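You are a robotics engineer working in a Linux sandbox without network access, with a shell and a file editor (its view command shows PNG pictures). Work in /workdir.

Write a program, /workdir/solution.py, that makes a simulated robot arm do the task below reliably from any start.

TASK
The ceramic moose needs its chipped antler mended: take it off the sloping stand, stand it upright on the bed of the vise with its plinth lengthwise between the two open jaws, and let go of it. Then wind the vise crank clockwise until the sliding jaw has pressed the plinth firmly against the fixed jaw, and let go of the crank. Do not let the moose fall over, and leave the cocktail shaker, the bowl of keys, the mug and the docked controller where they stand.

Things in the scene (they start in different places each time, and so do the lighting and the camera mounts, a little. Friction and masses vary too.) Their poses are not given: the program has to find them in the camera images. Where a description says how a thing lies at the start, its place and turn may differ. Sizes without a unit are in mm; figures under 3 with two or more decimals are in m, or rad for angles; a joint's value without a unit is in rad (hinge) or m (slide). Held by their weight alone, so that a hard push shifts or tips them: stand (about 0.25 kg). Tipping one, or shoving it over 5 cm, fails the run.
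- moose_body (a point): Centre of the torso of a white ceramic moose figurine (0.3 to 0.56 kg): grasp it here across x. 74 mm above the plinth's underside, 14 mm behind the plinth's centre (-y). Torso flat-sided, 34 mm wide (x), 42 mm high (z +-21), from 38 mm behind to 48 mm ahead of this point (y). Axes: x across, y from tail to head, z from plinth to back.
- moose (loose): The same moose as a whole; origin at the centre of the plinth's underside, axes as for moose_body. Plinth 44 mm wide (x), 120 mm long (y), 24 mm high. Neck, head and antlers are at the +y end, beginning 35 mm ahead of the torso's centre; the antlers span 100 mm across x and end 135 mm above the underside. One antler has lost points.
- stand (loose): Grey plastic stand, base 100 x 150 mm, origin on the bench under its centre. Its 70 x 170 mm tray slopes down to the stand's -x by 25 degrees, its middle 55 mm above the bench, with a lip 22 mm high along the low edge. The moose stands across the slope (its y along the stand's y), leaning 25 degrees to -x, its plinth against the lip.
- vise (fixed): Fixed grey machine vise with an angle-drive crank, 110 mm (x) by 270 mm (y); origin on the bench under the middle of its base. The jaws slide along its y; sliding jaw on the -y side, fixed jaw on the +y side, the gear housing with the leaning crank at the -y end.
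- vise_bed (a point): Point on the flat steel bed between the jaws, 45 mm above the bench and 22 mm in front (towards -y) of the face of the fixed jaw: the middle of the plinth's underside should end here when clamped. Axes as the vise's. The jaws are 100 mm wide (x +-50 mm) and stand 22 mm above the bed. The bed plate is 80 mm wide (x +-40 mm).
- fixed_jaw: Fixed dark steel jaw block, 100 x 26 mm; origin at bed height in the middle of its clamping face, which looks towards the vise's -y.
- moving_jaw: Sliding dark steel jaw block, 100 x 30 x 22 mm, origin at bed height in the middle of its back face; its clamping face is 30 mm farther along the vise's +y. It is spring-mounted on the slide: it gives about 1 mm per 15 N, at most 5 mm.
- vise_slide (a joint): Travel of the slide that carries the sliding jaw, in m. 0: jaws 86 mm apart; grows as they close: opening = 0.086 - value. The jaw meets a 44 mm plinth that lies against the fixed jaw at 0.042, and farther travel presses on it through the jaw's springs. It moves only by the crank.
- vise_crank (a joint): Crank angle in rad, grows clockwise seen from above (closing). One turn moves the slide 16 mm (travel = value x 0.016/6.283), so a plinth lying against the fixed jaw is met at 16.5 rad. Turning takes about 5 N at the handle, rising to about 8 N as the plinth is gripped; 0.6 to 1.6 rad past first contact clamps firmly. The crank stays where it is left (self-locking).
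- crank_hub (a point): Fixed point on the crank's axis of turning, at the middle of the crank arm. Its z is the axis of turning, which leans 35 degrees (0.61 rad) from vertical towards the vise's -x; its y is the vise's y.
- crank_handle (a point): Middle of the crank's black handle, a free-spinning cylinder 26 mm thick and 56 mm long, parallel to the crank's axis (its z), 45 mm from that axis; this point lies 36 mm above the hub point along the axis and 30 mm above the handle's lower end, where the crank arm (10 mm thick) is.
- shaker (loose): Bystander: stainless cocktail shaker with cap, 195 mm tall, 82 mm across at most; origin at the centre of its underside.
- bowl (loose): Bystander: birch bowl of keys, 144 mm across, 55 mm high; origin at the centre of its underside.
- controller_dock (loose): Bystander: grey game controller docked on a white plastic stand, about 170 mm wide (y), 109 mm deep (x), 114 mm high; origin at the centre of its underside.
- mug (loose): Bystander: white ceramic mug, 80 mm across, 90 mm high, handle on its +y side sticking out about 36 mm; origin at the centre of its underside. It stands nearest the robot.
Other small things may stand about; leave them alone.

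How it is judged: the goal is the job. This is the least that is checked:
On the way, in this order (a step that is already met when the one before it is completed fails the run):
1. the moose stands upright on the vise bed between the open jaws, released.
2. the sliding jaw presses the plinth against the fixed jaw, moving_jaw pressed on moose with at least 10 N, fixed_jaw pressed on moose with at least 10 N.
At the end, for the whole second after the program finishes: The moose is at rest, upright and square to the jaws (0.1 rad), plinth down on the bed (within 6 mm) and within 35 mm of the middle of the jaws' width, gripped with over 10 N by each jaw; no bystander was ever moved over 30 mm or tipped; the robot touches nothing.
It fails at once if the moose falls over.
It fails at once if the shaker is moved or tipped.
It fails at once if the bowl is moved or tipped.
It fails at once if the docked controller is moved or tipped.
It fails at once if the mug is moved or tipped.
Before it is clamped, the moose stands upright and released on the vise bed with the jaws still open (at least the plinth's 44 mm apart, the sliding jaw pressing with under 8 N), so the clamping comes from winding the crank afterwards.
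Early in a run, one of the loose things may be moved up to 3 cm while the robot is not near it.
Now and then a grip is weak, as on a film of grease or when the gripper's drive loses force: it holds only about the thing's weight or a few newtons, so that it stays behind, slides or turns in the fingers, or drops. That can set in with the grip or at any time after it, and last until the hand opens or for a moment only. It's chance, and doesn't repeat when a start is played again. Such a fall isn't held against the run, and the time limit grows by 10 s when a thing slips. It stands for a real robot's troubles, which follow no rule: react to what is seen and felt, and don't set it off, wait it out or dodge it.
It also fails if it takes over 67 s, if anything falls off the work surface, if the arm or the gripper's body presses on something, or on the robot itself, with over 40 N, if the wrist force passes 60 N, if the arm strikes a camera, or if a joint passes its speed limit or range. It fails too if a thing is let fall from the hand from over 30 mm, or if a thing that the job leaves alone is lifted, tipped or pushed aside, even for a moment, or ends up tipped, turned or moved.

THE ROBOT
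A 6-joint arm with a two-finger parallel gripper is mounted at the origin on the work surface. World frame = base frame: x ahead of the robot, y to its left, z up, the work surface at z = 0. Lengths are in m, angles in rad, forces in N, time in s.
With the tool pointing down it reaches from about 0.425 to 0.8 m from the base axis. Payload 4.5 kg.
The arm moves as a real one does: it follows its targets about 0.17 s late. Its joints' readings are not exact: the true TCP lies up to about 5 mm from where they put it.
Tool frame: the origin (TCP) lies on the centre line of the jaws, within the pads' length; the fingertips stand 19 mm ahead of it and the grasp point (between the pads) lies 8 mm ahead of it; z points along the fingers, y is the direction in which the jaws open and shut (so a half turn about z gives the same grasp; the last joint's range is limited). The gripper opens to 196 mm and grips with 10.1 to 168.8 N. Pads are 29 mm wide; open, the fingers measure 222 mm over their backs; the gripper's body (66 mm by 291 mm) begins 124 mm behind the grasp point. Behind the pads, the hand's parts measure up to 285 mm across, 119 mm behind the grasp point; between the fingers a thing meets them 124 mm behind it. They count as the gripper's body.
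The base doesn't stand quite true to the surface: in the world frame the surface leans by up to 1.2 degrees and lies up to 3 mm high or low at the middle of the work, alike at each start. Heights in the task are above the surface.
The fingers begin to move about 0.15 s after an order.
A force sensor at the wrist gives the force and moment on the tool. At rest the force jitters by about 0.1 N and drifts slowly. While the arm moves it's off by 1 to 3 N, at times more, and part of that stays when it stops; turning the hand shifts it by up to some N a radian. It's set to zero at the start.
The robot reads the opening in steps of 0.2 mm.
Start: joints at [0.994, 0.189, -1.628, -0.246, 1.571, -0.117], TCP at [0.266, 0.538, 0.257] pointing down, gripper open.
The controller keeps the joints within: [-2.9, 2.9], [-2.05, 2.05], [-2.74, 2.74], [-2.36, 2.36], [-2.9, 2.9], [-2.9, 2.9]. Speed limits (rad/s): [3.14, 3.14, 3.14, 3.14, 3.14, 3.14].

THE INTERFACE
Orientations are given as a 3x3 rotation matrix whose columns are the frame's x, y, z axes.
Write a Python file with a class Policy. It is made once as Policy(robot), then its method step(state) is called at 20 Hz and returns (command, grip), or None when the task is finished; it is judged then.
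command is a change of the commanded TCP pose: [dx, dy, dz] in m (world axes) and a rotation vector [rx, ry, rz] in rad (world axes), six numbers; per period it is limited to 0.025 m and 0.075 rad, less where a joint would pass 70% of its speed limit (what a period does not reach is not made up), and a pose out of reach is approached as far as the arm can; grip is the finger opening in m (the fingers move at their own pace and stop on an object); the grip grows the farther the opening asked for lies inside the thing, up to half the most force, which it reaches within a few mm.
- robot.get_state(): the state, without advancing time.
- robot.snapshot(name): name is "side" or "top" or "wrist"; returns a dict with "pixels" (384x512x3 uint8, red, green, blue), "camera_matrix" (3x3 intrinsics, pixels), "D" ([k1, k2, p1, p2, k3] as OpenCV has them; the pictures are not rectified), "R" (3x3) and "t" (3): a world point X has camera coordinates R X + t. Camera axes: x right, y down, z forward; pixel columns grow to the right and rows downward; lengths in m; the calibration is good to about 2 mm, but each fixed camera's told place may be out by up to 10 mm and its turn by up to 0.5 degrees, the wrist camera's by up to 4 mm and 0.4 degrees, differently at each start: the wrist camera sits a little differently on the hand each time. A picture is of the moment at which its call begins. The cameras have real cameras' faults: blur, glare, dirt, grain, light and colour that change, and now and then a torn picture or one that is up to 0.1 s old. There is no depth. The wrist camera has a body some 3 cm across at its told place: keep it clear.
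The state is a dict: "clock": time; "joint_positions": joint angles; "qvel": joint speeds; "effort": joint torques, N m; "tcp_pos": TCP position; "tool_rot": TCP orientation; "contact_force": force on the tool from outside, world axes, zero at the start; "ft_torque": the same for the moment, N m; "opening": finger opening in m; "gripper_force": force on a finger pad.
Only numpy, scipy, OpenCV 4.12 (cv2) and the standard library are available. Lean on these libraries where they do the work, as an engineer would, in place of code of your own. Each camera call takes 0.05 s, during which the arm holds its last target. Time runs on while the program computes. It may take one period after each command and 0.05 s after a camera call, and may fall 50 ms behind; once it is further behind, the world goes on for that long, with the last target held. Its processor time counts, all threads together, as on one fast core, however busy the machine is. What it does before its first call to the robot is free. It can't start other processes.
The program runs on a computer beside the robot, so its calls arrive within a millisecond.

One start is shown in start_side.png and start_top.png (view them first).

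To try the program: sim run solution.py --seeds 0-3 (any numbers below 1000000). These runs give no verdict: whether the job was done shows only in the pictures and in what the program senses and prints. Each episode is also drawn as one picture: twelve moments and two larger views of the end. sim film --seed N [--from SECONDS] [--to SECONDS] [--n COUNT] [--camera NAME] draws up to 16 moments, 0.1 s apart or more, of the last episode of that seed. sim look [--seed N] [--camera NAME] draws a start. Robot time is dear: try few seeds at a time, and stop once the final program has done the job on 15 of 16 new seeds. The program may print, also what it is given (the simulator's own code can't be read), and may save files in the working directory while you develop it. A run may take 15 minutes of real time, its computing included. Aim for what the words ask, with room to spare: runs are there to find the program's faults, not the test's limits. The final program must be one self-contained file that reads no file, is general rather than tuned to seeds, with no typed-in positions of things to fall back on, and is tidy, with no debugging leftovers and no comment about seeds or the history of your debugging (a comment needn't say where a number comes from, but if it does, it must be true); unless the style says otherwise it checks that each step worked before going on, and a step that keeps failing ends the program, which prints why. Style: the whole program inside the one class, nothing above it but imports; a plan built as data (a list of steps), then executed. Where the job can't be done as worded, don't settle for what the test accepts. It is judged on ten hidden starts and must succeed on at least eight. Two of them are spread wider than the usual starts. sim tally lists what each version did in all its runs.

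View /workdir/start_side.png

View /workdir/start_top.png

```bash
cd /workdir; ls -la; sim --help; sim run --help; sim look --help; sim film --help; nproc; python3 -c "import cv2,scipy,sys;print(cv2.__version__,scipy.__version__,sys.version)"; pip list 2>/dev/null
```

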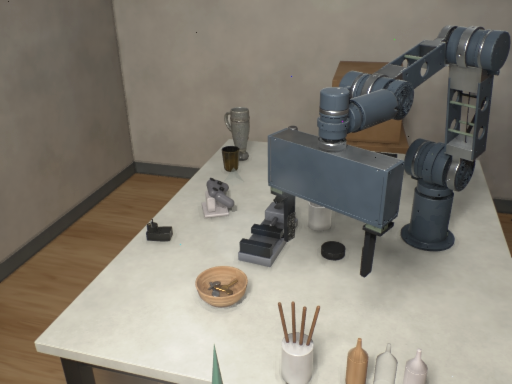

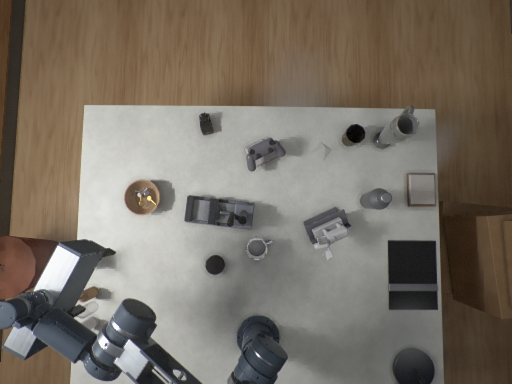

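```text
total 432
drwxr-xr-x  3 agent agent   4096 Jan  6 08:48 .
drwxr-xr-x 23 root  root    4096 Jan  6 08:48 ..
drwxr-xr-x  2 agent agent   4096 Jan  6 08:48 pics
-rw-r--r--  1 agent agent 203283 Jan  1  1970 start_side.png
-rw-r--r--  1 agent agent 223797 Jan  1  1970 start_top.png
usage: sim [-h] {run,look,film,tally} ...

positional arguments:
  {run,look,film,tally}

options:
  -h, --help            show this help message and exit
usage: sim run [-h] [--seeds SEEDS] [--film] program

positional arguments:
  program

options:
  -h, --help     show this help message and exit
  --seeds SEEDS
  --film
usage: sim look [-h] [--seed SEED] [--camera CAMERA]

options:
  -h, --help       show this help message and exit
  --seed SEED
  --camera CAMERA
usage: sim film [-h] [--seed SEED] [--from START] [--to STOP] [--n N]
                [--camera CAMERA]

options:
  -h, --help       show this help message and exit
  --seed SEED
  --from START
  --to STOP
  --n N
  --camera CAMERA
4
4.12.0 1.16.1 3.13.15 (main, Aug  5 2026, 12:25:43) [GCC 15.3.0]
```

```bash
cd /workdir; for s in 0 1 2 3 4 5; do sim look --seed $s --camera top; done; sim look --seed 0 --camera wrist; sim look --seed 0; ls pics; sim tally
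```

```text
picture: /workdir/pics/look_1.png
picture: /workdir/pics/look_2.png
picture: /workdir/pics/look_3.png
picture: /workdir/pics/look_4.png
picture: /workdir/pics/look_5.png
picture: /workdir/pics/look_6.png
picture: /workdir/pics/look_7.png
picture: /workdir/pics/look_8.png
look_1.png
look_2.png
look_3.png
look_4.png
look_5.png
look_6.png
look_7.png
look_8.png
no runs yet
```

```bash
cd /workdir; python3 -c "
import cv2,numpy as np
ims=[cv2.imread(f'pics/look_{i}.png') for i in range(1,9)]
print([i.shape for i in ims])
cv2.imwrite('m.png',np.vstack([np.hstack(ims[0:3]),np.hstack(ims[3:6])]))
a=cv2.imread('start_top.png')[150:300,160:400];cv2.imwrite('z.png',cv2.resize(a,None,fx=5,fy=5,interpolation=cv2.INTER_CUBIC))
"
```

View /workdir/m.png

View /workdir/z.png

View /workdir/pics/look_7.png

```text
[(384, 512, 3), (384, 512, 3), (384, 512, 3), (384, 512, 3), (384, 512, 3), (384, 512, 3), (384, 512, 3), (384, 512, 3)]
```

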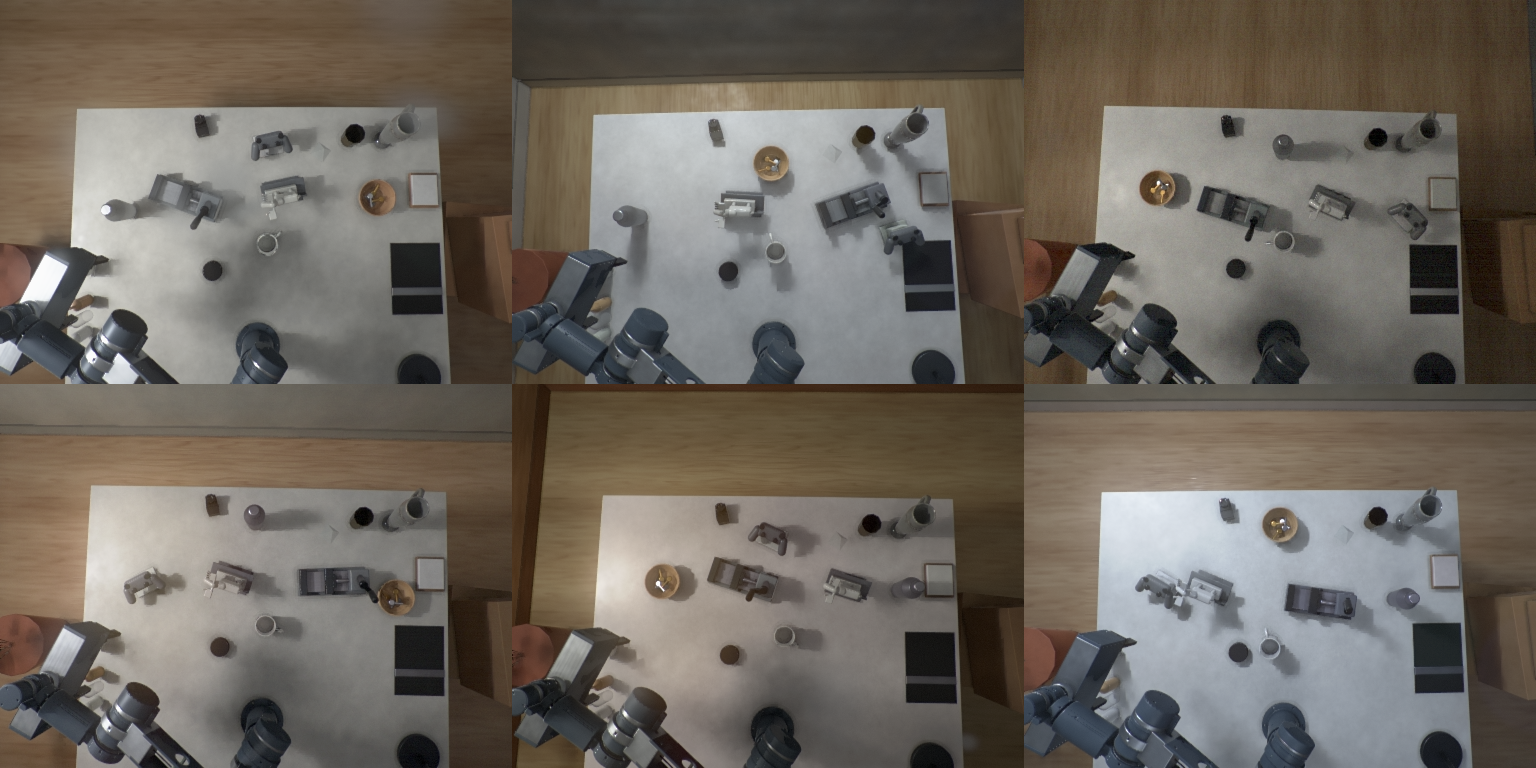

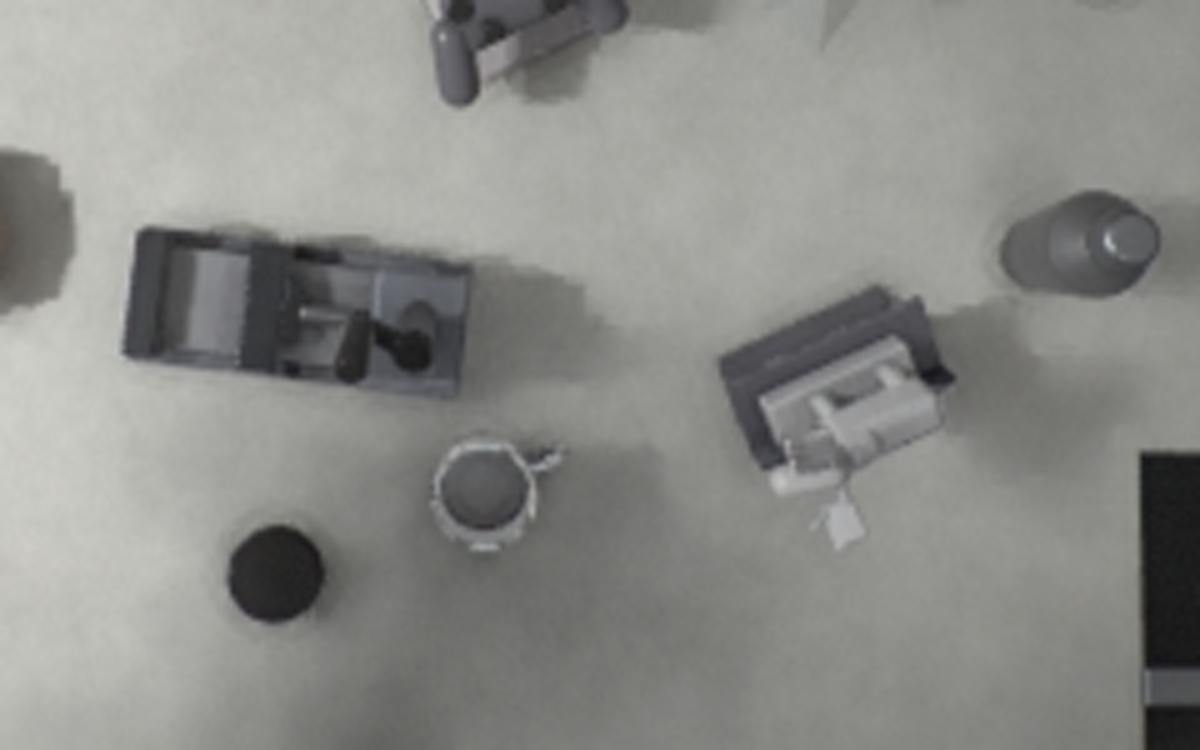

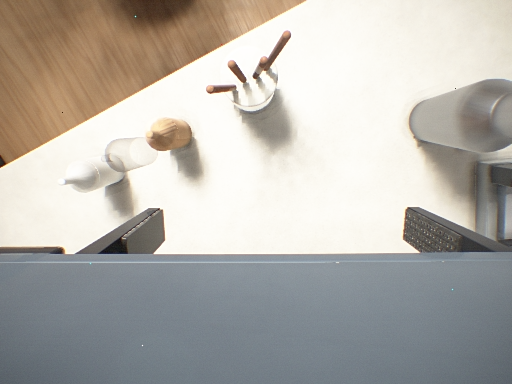

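```bash
cd /workdir; mkdir -p dev data; cat > dev/p0.py <<'E'
import numpy as np, pickle, time, os
class Policy:
    def __init__(s, robot): s.r=robot
    def step(s, st):
        np.set_printoptions(precision=4,suppress=True)
        print(st)
        d={n:s.r.snapshot(n) for n in('top','side','wrist')}
        for n,c in d.items():
            print(n,{k:v for k,v in c.items() if k!='pixels'}, 'pos',-np.array(c['R']).T@c['t'])
        c=d['wrist'];R=np.array(st['tool_rot'])
        print('cam in tool',R.T@(-np.array(c['R']).T@c['t']-st['tcp_pos']),R.T@np.array(c['R']).T)
        print(os.getcwd())
        return None
E
sim run dev/p0.py --seeds 0
```

```text
seed 0: ran (1.45 s)
  peaks (forces smoothed over 0.04 s; joint_speed as a share of its limit): {'wrist_N': 0.04, 'joint_speed': 0.0}
  printed:
    {'clock': 0.0, 'joint_positions': array([ 0.994 ,  0.1889, -1.6288, -0.2456,  1.5708, -0.117 ]), 'qvel': array([ 0.0001, -0.001 , -0.0013, -0.0004, -0.0005, -0.0003]), 'effort': array([  0.0059, -43.248 ,  29.1773,  -8.1847,  -0.0298,   0.0025]), 'tcp_pos': array([0.266 , 0.5374, 0.257 ]), 'tool_rot': array([[ 0.4438,  0.8961, -0.0007],
           [ 0.8961, -0.4438, -0.001 ],
           [-0.0012, -0.0001, -1.    ]]), 'contact_force': array([0., 0., 0.]), 'ft_torque': array([-0.    , -0.0004,  0.0002]), 'gripper_force': 0.0, 'opening': 0.196542}
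    top {'camera_matrix': array([[314.256,   0.   , 257.388],
           [  0.   , 313.776, 194.5  ],
           [  0.   ,   0.   ,   1.   ]]), 'D': array([-0.0536,  0.0599,  0.0004,  0.0013, -0.0205]), 'R': array([[-0.0102, -0.9999, -0.0106],
           [-0.9964,  0.011 , -0.0838],
           [ 0.084 ,  0.0097, -0.9964]]), 't': array([0.0047, 0.589 , 1.2147])} pos [ 0.485  -0.0135  1.2598]
    side {'camera_matrix': array([[484.5333,   0.    , 256.108 ],
           [  0.    , 484.0853, 187.148 ],
           [  0.    ,   0.    ,   1.    ]]), 'D': array([0., 0., 0., 0., 0.]), 'R': array([[-0.9593, -0.2823,  0.0115],
           [-0.1338,  0.4177, -0.8987],
           [ 0.2489, -0.8636, -0.4385]]), 't': array([0.5544, 0.1765, 1.5907])} pos [0.1595 1.4566 0.8497]
    wrist {'camera_matrix': array([[309.88 ,   0.   , 263.3  ],
           [  0.   , 309.456, 194.42 ],
           [  0.   ,   0.   ,   1.   ]]), 'D': array([-0.0568,  0.0683, -0.0002,  0.0008, -0.0218]), 'R': array([[ 0.896 , -0.444 , -0.0005],
           [-0.4349, -0.8779,  0.2005],
           [-0.0894, -0.1794, -0.9797]]), 't': array([0.0159, 0.5616, 0.6082])} pos [0.2844 0.6092 0.4833]
    cam in tool [ 0.0723 -0.0154 -0.2264] [[-0.0003 -0.9799 -0.1993]
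     [ 1.     -0.0002 -0.0004]
     [ 0.0003 -0.1993  0.9799]]
    /workdir
1 run
```

```bash
cd /workdir; cat > dev/p1.py <<'E'
import numpy as np, pickle
from scipy.spatial.transform import Rotation as Rot
def down(yaw,tilt=(0,0,0)):
    c,s=np.cos(yaw),np.sin(yaw)
    return Rot.from_rotvec(tilt).as_matrix()@np.array([[c,s,0],[s,-c,0],[0,0,-1.]])
class Policy:
    def __init__(s, robot):
        s.r=robot; s.g=s.run(); s.log=[]; s.shots=[]; s.p=None
    def step(s, st):
        s.st=st
        if s.p is None: s.p=np.array(st['tcp_pos']); s.R=np.array(st['tool_rot'])
        s.log.append((st,s.p.copy(),s.R.copy()))
        try: p,R=next(s.g)
        except StopIteration:
            pickle.dump((s.log,s.shots),open('data/p1.pkl','wb')); return None
        c=np.r_[p-s.p,Rot.from_matrix(R@s.R.T).as_rotvec()]; s.p,s.R=p,R
        return c,0.196
    def move(s,p,R):
        p0,R0=s.p,s.R; rv=Rot.from_matrix(R@R0.T).as_rotvec()
        n=int(max(np.linalg.norm(p-p0)/0.018*1.6,np.linalg.norm(rv)/0.06*1.6,8))
        for i in range(1,n+1):
            u=(1-np.cos(np.pi*i/n))/2
            yield p0+u*(p-p0),Rot.from_rotvec(rv*u).as_matrix()@R0
        for i in range(10): yield p,R
    def run(s):
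        s.shots.append((s.st,s.r.snapshot('top')));s.shots.append((s.st,s.r.snapshot('side')))
        yield from s.move(s.p+[0,0,.04],s.R)
        V=[((.52,.27,.27),0,(0,0,0)),((.53,.24,.21),-.3,(0,-.6,0)),((.56,.25,.22),-.3,(0,.4,0)),((.57,.2,.22),1.27,(.45,0,0)),((.57,.27,.23),1.27,(-.3,0,0)),
           ((.58,-.12,.24),1.75,(0,0,0)),((.56,-.1,.18),1.75,(0,-.43,0)),((.58,-.12,.18),1.75,(.6,0,0)),((.58,-.1,.2),1.75,(-.4,0,0)),((.56,-.1,.19),.17,(0,.45,0)),((.52,-.1,.19),.17,(0,-.8,0)),((.53,-.1,.24),.17,(0,0,0))]
        for p,y,t in V:
            yield from s.move(np.array(p),down(y,t))
            s.shots.append((s.st,s.r.snapshot('wrist')))
            print(s.st['clock'],np.round(s.st['tcp_pos']-s.p,4),np.round(Rot.from_matrix(s.st['tool_rot']@s.R.T).as_rotvec(),3),np.round(s.st['joint_positions'],2),np.round(s.st['contact_force'],1))
E
sim run dev/p1.py --seeds 0; python3 -c "
import pickle,cv2,numpy as np
l,s=pickle.load(open('data/p1.pkl','rb'))
im=[c['pixels'][:270,:,::-1] for _,c in s[2:]]
cv2.imwrite('m.png',np.vstack([np.hstack(im[i:i+3]) for i in range(0,12,3)]))"
```

View /workdir/m.png

```text
seed 0: ran (25.25 s)
  peaks (forces smoothed over 0.04 s; joint_speed as a share of its limit): {'wrist_N': 2.48, 'joint_speed': 0.7}
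  printed:
    3.1 [0.     0.0005 0.0006] [ 0.    -0.001  0.   ] [ 0.36  0.14 -1.64 -0.21  1.57  0.36] [ 1.2 -0.7 -0.1]
    4.5 [0.0006 0.0029 0.005 ] [-0.008  0.045  0.022] [ 0.42  0.24 -2.38 -1.57  1.36  0.64] [ 1.  -1.2  0.5]
    6.35 [-0.0001  0.003   0.0042] [0.014 0.027 0.02 ] [ 0.26  0.59 -0.94  0.45  1.68  0.51] [ 0.9 -1.1 -0.7]
    9.2 [-0.      0.0029  0.0042] [-0.028 -0.005  0.023] [ 0.02  0.19 -1.84 -0.46  1.99 -1.28] [-0.4  0.   0.5]
    10.75 [0.0001 0.0027 0.0044] [-0.027  0.012  0.02 ] [ 0.47  0.41 -1.34 -0.02  1.28 -0.8 ] [-0.5  0.1 -0.4]
    13.0 [-0.      0.0032  0.0042] [-0.027 -0.008  0.024] [-0.31  0.17 -1.71 -0.32  1.55 -2.08] [-0.7  0.  -0.1]
    14.1 [ 0.0046 -0.0007  0.0128] [-0.034  0.059  0.011] [-0.35  0.15 -2.32 -1.25  1.67 -2.1 ] [-1.   0.2  0. ]
    15.6 [ 0.0043 -0.0005  0.0124] [-0.027  0.035  0.053] [-0.54  0.42 -1.42  0.11  2.02 -2.42] [-1.  -0.5  0.6]
    17.45 [ 0.0043 -0.0008  0.0126] [-0.026  0.063 -0.001] [-0.08  0.26 -1.77 -0.43  1.14 -1.83] [-1.1 -0.3 -0.6]
    20.1 [ 0.0043 -0.0006  0.0124] [ 0.063  0.026 -0.004] [-0.27  0.56 -1.05  0.44  1.51 -0.43] [ 0.7 -0.6 -0.3]
    22.3 [ 0.0066 -0.001   0.012 ] [0.026 0.072 0.058] [-0.55  0.43 -2.7  -2.18  1.98 -0.63] [ 0.6 -0.4  0.8]
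    23.9 [ 0.0071 -0.0022  0.0003] [ 0.059 -0.07   0.024] [-0.36  0.03 -1.9  -0.41  1.65 -0.55] [ 1.  -0.7 -0.1]
seed 0 drawn, picture: /workdir/pics/film_2_0.png
1 run
```

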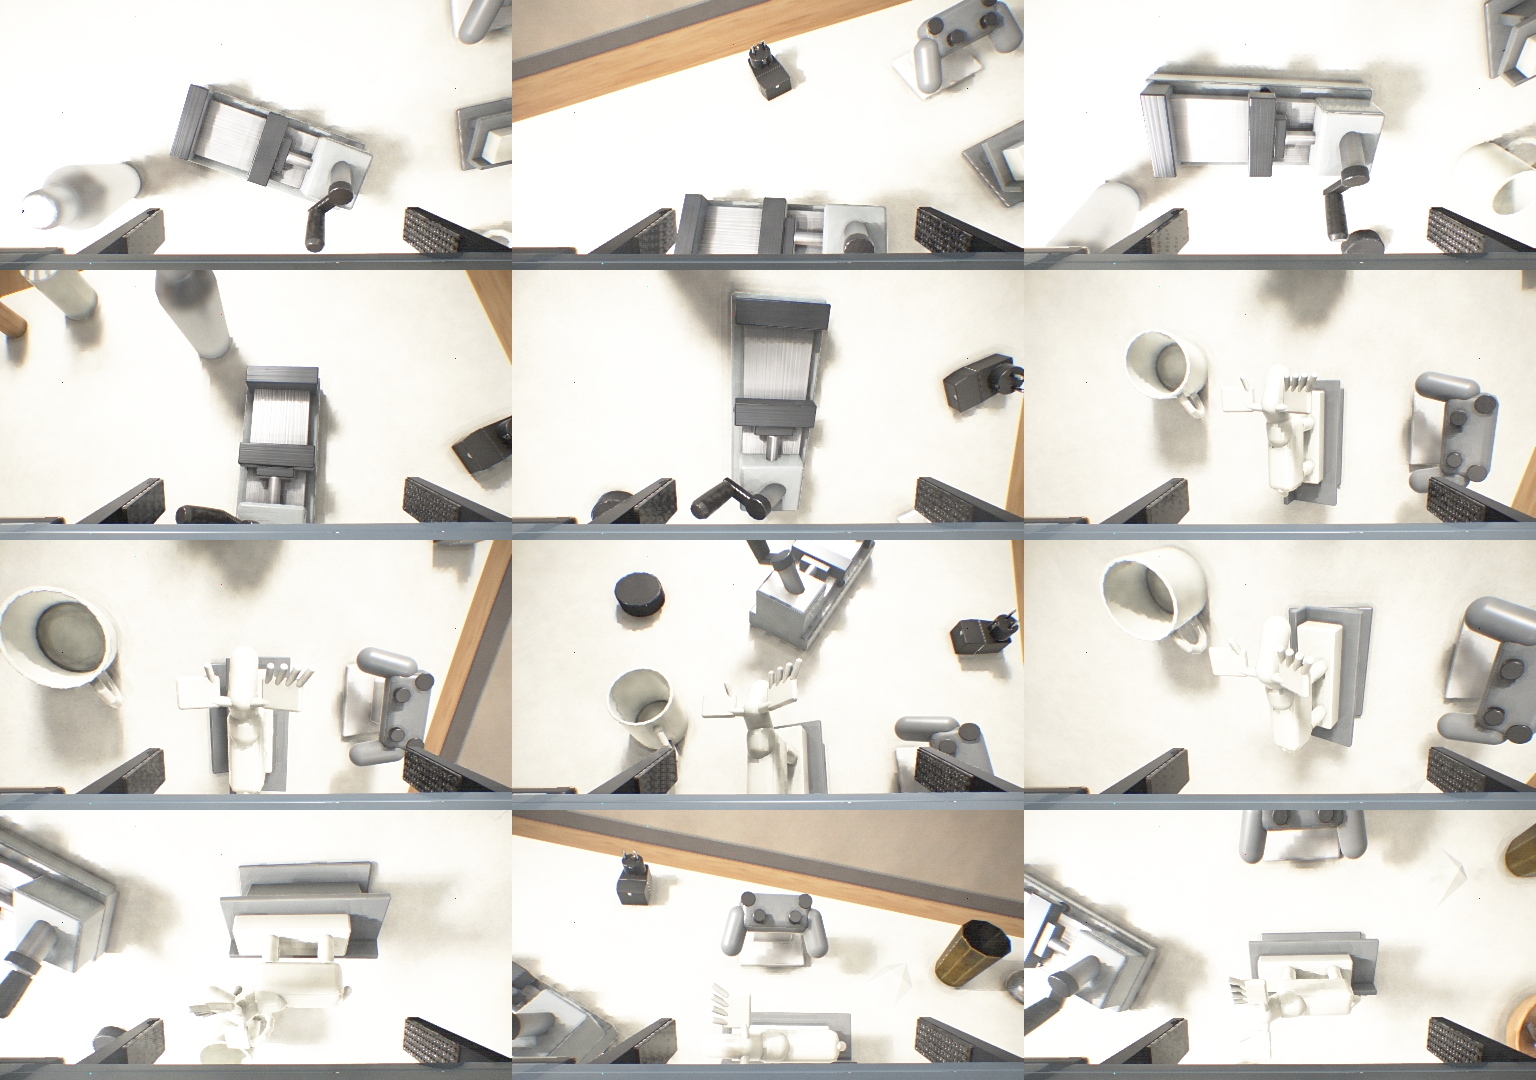

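```bash
cd /workdir; cat > dev/kin.py <<'E'
import pickle,numpy as np
from scipy.spatial.transform import Rotation as Rot
from scipy.optimize import least_squares
np.set_printoptions(precision=4,suppress=True)
l,s=pickle.load(open('data/p1.pkl','rb'))
Q=np.array([x[0]['joint_positions'] for x in l])[::4];P=np.array([x[0]['tcp_pos'] for x in l])[::4];R=np.array([x[0]['tool_rot'] for x in l])[::4]
# product of exponentials
def fk(x,Q):
    n=len(Q);Rr=np.tile(np.eye(3),(n,1,1));p=np.zeros((n,3))
    for i in range(6):
        a=x[6*i:6*i+3];a=a/np.linalg.norm(a);o=x[6*i+3:6*i+6]
        Ri=Rot.from_rotvec(Q[:,i,None]*a).as_matrix()
        p=p+np.einsum('nij,nj->ni',Rr,o-Ri@o);Rr=Rr@Ri
    return p+Rr@x[36:39],Rr@Rot.from_rotvec(x[39:42]).as_matrix()
def res(x):
    p,r=fk(x,Q);return np.r_[(p-P).ravel(),.3*Rot.from_matrix(r@R.transpose(0,2,1)).as_rotvec().ravel(),1e-5*x]
best=None
rng=np.random.default_rng(0)
for t in range(16):
    sg=rng.choice([-1,1],5)
    x0=np.r_[0,0,1,0,0,0, 0,1,0,0,0,.2, 0,-1,0,0,0,.6, 0,1,0,0,0,1, 0,0,sg[0],0,0,1.1, 0,sg[1],0,0,0,1.1, 0,.3,1.1,rng.normal(size=3)]
    r=least_squares(res,x0,max_nfev=40)
    if best is None or r.cost<best.cost:best=r
print(best.cost);print(best.x.reshape(-1,6));print(Rot.from_rotvec(best.x[39:]).as_matrix())
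E
python3 dev/kin.py; python3 -c "
import pickle,cv2,numpy as np
l,s=pickle.load(open('data/p1.pkl','rb'))
def z(i,x,y,w=256,h=192):
    a=s[2+i][1]['pixels'][y:y+h,x:x+w,::-1].astype(float)/255
    return cv2.resize((a**2*255).astype('uint8'),None,fx=3,fy=3,interpolation=cv2.INTER_CUBIC)
cv2.imwrite('m.png',np.vstack([np.hstack([z(0,150,65),z(2,130,60)]),np.hstack([z(3,150,70),z(4,130,15)])]))
cv2.imwrite('z.png',np.vstack([np.hstack([z(5,150,65),z(6,130,65)]),np.hstack([z(8,150,40),z(9,170,40)])]))"
```

View /workdir/m.png

View /workdir/z.png

```text
4.287637197843037e-10
[[ 0.     -0.      0.0002 -0.      0.     -0.    ]
 [ 0.      0.0002 -0.      0.      0.      0.2644]
 [-0.     -0.0002  0.      0.      0.      0.6383]
 [ 0.      0.0002 -0.      0.      0.      0.9489]
 [-0.      0.      0.0002 -0.      0.0701  0.    ]
 [-0.     -0.0002  0.     -0.      0.      1.1734]
 [-0.     -0.2285  1.1734  1.2092 -1.2092  1.2092]]
[[-0. -1. -0.]
 [ 0.  0. -1.]
 [ 1. -0.  0.]]
```

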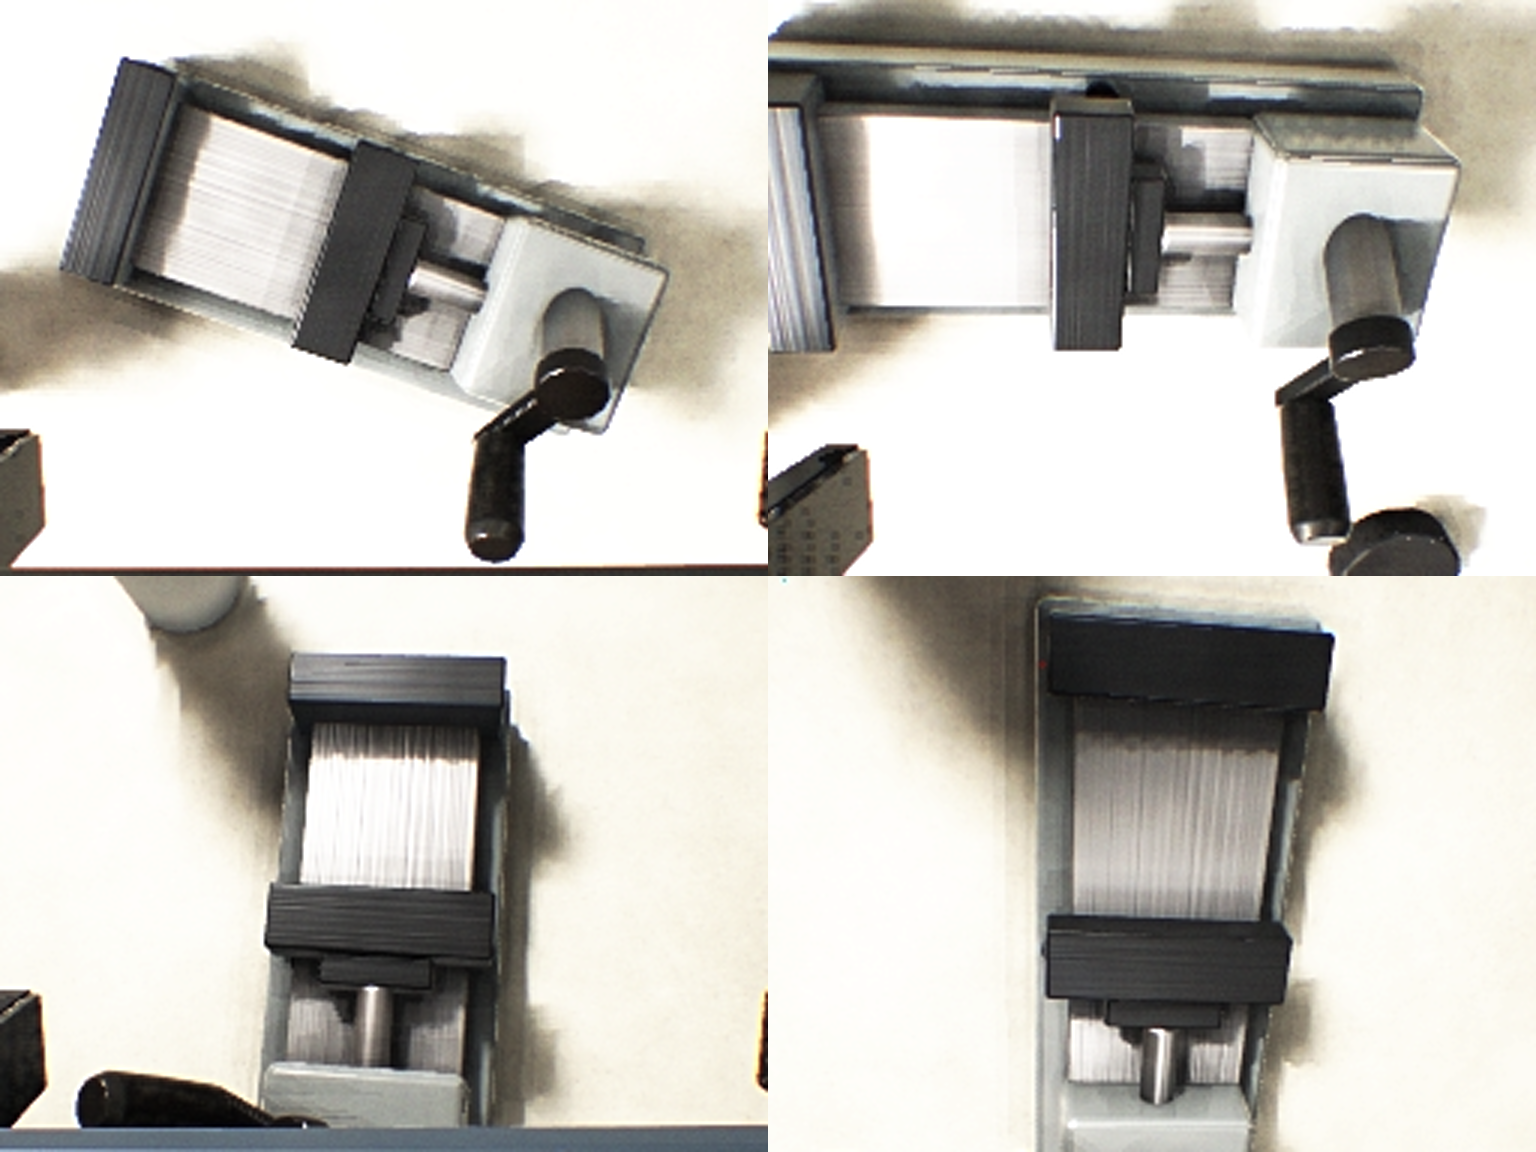

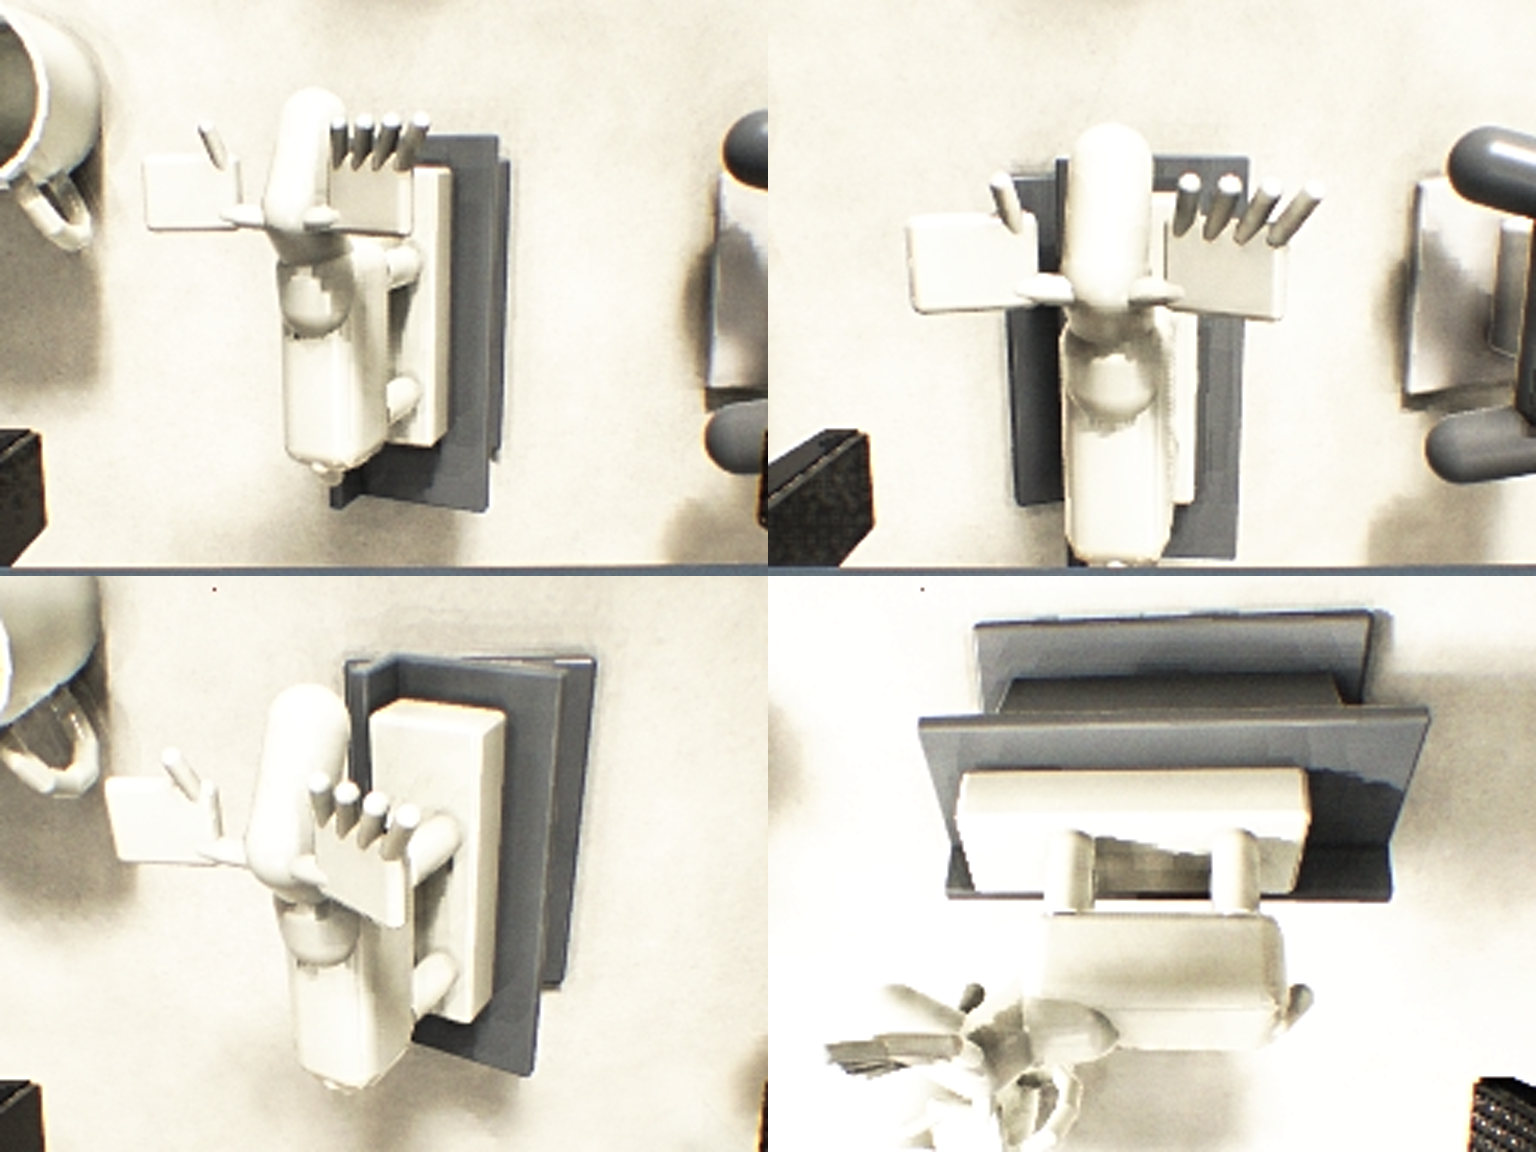

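```bash
cd /workdir; cat > dev/tri.py <<'E'
import pickle,numpy as np,cv2
from scipy.optimize import least_squares
from scipy.spatial.transform import Rotation as Rot
np.set_printoptions(precision=1,suppress=True)
l,s=pickle.load(open('data/p1.pkl','rb'))
off={0:(150,65,0,0),2:(130,60,768,0),3:(150,70,0,576),4:(130,15,768,576),5:(150,65,0,0),6:(130,65,768,0),8:(150,40,0,576),9:(170,40,768,576)}
def proj(c,X): return cv2.projectPoints(np.array([X],float),cv2.Rodrigues(c['R'])[0],c['t'],c['camera_matrix'],c['D'])[0].ravel()
def tri(o):
    def r(X): return np.concatenate([proj(s[2+i][1],X)-[(u-off[i][2]+.5)/3-.5+off[i][0],(v-off[i][3]+.5)/3-.5+off[i][1]] for i,(u,v) in o.items()])
    f=least_squares(r,[.55,.1,.05]);return f.x*1000,np.abs(f.fun).max()
V=dict(A={0:(122,59),3:(505,657),4:(1334,634)},B={0:(60,268),3:(291,654),4:(1049,614)},
 C={0:(358,141),2:(1056,113),3:(495,893)},D={0:(295,346),2:(1055,349),3:(271,884),4:(1048,915)},E={0:(350,363),2:(1121,349),3:(266,938),4:(1046,996)},
 F={0:(417,156),2:(1131,114),3:(493,947),4:(1287,1003)},
 H1={0:(512,218),2:(1280,163),3:(467,1077),4:(1250,1120)},H2={0:(670,266),2:(1461,164)},H3={0:(603,434),2:(1420,347)},H4={0:(466,392),2:(1262,346),3:(264,1064),4:(1066,1122)},
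 hub={0:(575,393),2:(1373,363)},top={0:(495,540),2:(1319,535),3:(93,1100)},base={0:(645,238),2:(1421,88)},base2={0:(165,68),4:(1320,622)},shaft={0:(572,315),2:(1358,245)})
P={k:tri(v) for k,v in V.items()}
ex=P['A'][0]-P['B'][0]+P['F'][0]-P['E'][0];a=np.arctan2(ex[1],ex[0]);R=Rot.from_rotvec([0,0,a]).as_matrix();o=(P['A'][0]+P['B'][0])/2;o[2]=0
print(a,o)
for k,(p,e) in P.items():print(k,R.T@(p-o),round(e,1))
S=dict(T1={5:(498,137),6:(1249,158),8:(562,673),9:(919,724)},T2={5:(487,512),6:(1235,558),8:(528,1076),9:(1429,716)},
 L1={6:(1057,159),8:(352,668),9:(946,899)},L2={5:(330,508),9:(1392,899)},B1={5:(511,162),8:(596,657),9:(975,627)},B2={5:(500,460),8:(563,987),9:(1371,613)},
 P1={5:(437,168),8:(484,737),9:(958,818)},P2={5:(425,446),8:(470,1022),9:(1310,812)},P3={5:(451,170),8:(505,712),9:(968,771)},B3={6:(1005,180),8:(346,661)},
 ant={5:(143,156),6:(906,218),8:(106,781)},ant2={5:(147,229),6:(915,310),8:(118,861)},tip={5:(423,118),6:(1313,188),8:(407,815)},nose={5:(315,88),6:(1112,123),8:(312,684)},tail={5:(335,474),9:(1300,997)})
P={k:tri(v) for k,v in S.items()}
ey=P['T1'][0]-P['T2'][0];a=np.arctan2(-ey[0],ey[1]);R=Rot.from_rotvec([0,0,a]).as_matrix();o=(P['T1'][0]+P['T2'][0])/2-R@[31.7,0,0];o[2]=0
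print(a,o);Rt=Rot.from_rotvec([0,-np.radians(25),0]).as_matrix()
for k,(p,e) in P.items():print(k,R.T@(p-o),Rt.T@(R.T@(p-o)-[0,0,55]),round(e,1))
E
python3 dev/tri.py
```

```text
-0.3246594066128884 [610.2 396.7   0. ]
A [48.9 -0.3 71.5] 1.8
B [-48.9   0.3  72.3] 1.3
C [  47.9 -109.9   67.2] 2.1
D [ -50.8 -109.1   64.3] 2.1
E [ -49.1 -137.2   72.2] 1.4
F [  49.3 -136.5   73.9] 1.0
H1 [  37.9 -189.2   81. ] 4.0
H2 [  38.6 -258.2   82.9] 0.0
H3 [ -42.9 -261.    79.6] 1.0
H4 [ -42.3 -192.4   80.4] 1.5
hub [ -24.7 -226.4  120.7] 0.8
top [ -89.6 -212.   142. ] 1.2
base [  50.2 -260.3   26.3] 0.5
base2 [58.6  0.7 -5.4] 3.4
shaft [   4.1 -225.5   80.8] 0.2
0.20922205050821205 [ 595.6 -102.2    0. ]
T1 [31.7 83.2 67.9] [34.2 83.2 -1.7] 0.9
T2 [ 31.7 -83.2  66.7] [ 33.7 -83.2  -2.8] 1.0
L1 [-39.8  84.2  61. ] [-33.5  84.2  22.2] 1.4
L2 [-38.7 -83.8  58.2] [-33.7 -83.8  19.2] 0.7
B1 [48.5 74.7  7.2] [ 23.8  74.7 -63.9] 1.4
B2 [ 48.8 -72.1   9.6] [ 25.  -72.1 -61.8] 3.3
P1 [ 6.  69.1 87.4] [19.2 69.1 26.9] 0.5
P2 [  4.2 -48.2  78.1] [ 13.6 -48.2  19.1] 0.8
P3 [13.4 69.7 63.4] [15.7 69.7  1.9] 0.6
B3 [-48.9  73.    3.4] [-66.1  73.  -26.1] 1.4
ant [-100.5   73.9  144. ] [-53.5  73.9 123.1] 0.3
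ant2 [-100.2   50.   146.1] [-52.3  50.  124.9] 0.5
tip [-10.2  83.  192.8] [ 49.   83.  129.2] 0.8
nose [-41.4  96.8 131.4] [-5.2 96.8 86.8] 0.4
tail [-35.9 -45.1 127.3] [ -2.  -45.1  80.7] 0.2
```

```bash
cd /workdir; cat > dev/fing.py <<'E'
import pickle,numpy as np,cv2
l,s=pickle.load(open('data/p1.pkl','rb'))
st,c=s[2+1+2]
def proj(c,X): return cv2.projectPoints(np.array(X,float),cv2.Rodrigues(c['R'])[0],c['t'],c['camera_matrix'],c['D'])[0].reshape(-1,2)
im=np.median([x[1]['pixels'] for x in s[2:]],0)[:,:,::-1]
im=cv2.resize((255*(im/255)**.6).astype('uint8'),None,fx=6,fy=6,interpolation=cv2.INTER_CUBIC)
for sg in(1,-1):
  o=st['opening']/2
  P=np.array([[.0145,sg*o,-.08],[.0145,sg*o,.019],[-.0145,sg*o,.019],[.0145,sg*o,.019],[.0145,sg*(o+.013),.019],[.0145,sg*(o+.013),-.08]])
  u=proj(c,P@st['tool_rot'].T+st['tcp_pos']);print(u)
  cv2.polylines(im,[((u+.5)*6).astype('int32')],False,(0,0,255))
cv2.imwrite('z.png',np.vstack([im[1150:1650,:1300],im[1150:1650,-1300:]]))
E
python3 dev/fing.py; for s in $(seq 6 45); do sim look --seed $s --camera top >/dev/null; done; python3 -c "
import cv2,numpy as np
ims=[cv2.imread(f'pics/look_{i}.png')[100:300,80:470] for i in range(9,49)]
cv2.imwrite('m.png',np.vstack([np.hstack(ims[i:i+5]) for i in range(0,40,5)]))"
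```

View /workdir/z.png

View /workdir/m.png

```text
[[487.46343606 248.44651923]
 [401.82981884 203.78015045]
 [398.6864568  237.39653959]
 [401.82981884 203.78015045]
 [417.49535186 203.76083338]
 [513.31124256 248.4650779 ]]
[[100.50850619 248.54185254]
 [162.49900005 203.85801312]
 [164.8348414  237.52948452]
 [162.49900005 203.85801312]
 [146.80388385 203.84397657]
 [ 75.19933005 248.44769938]]
```

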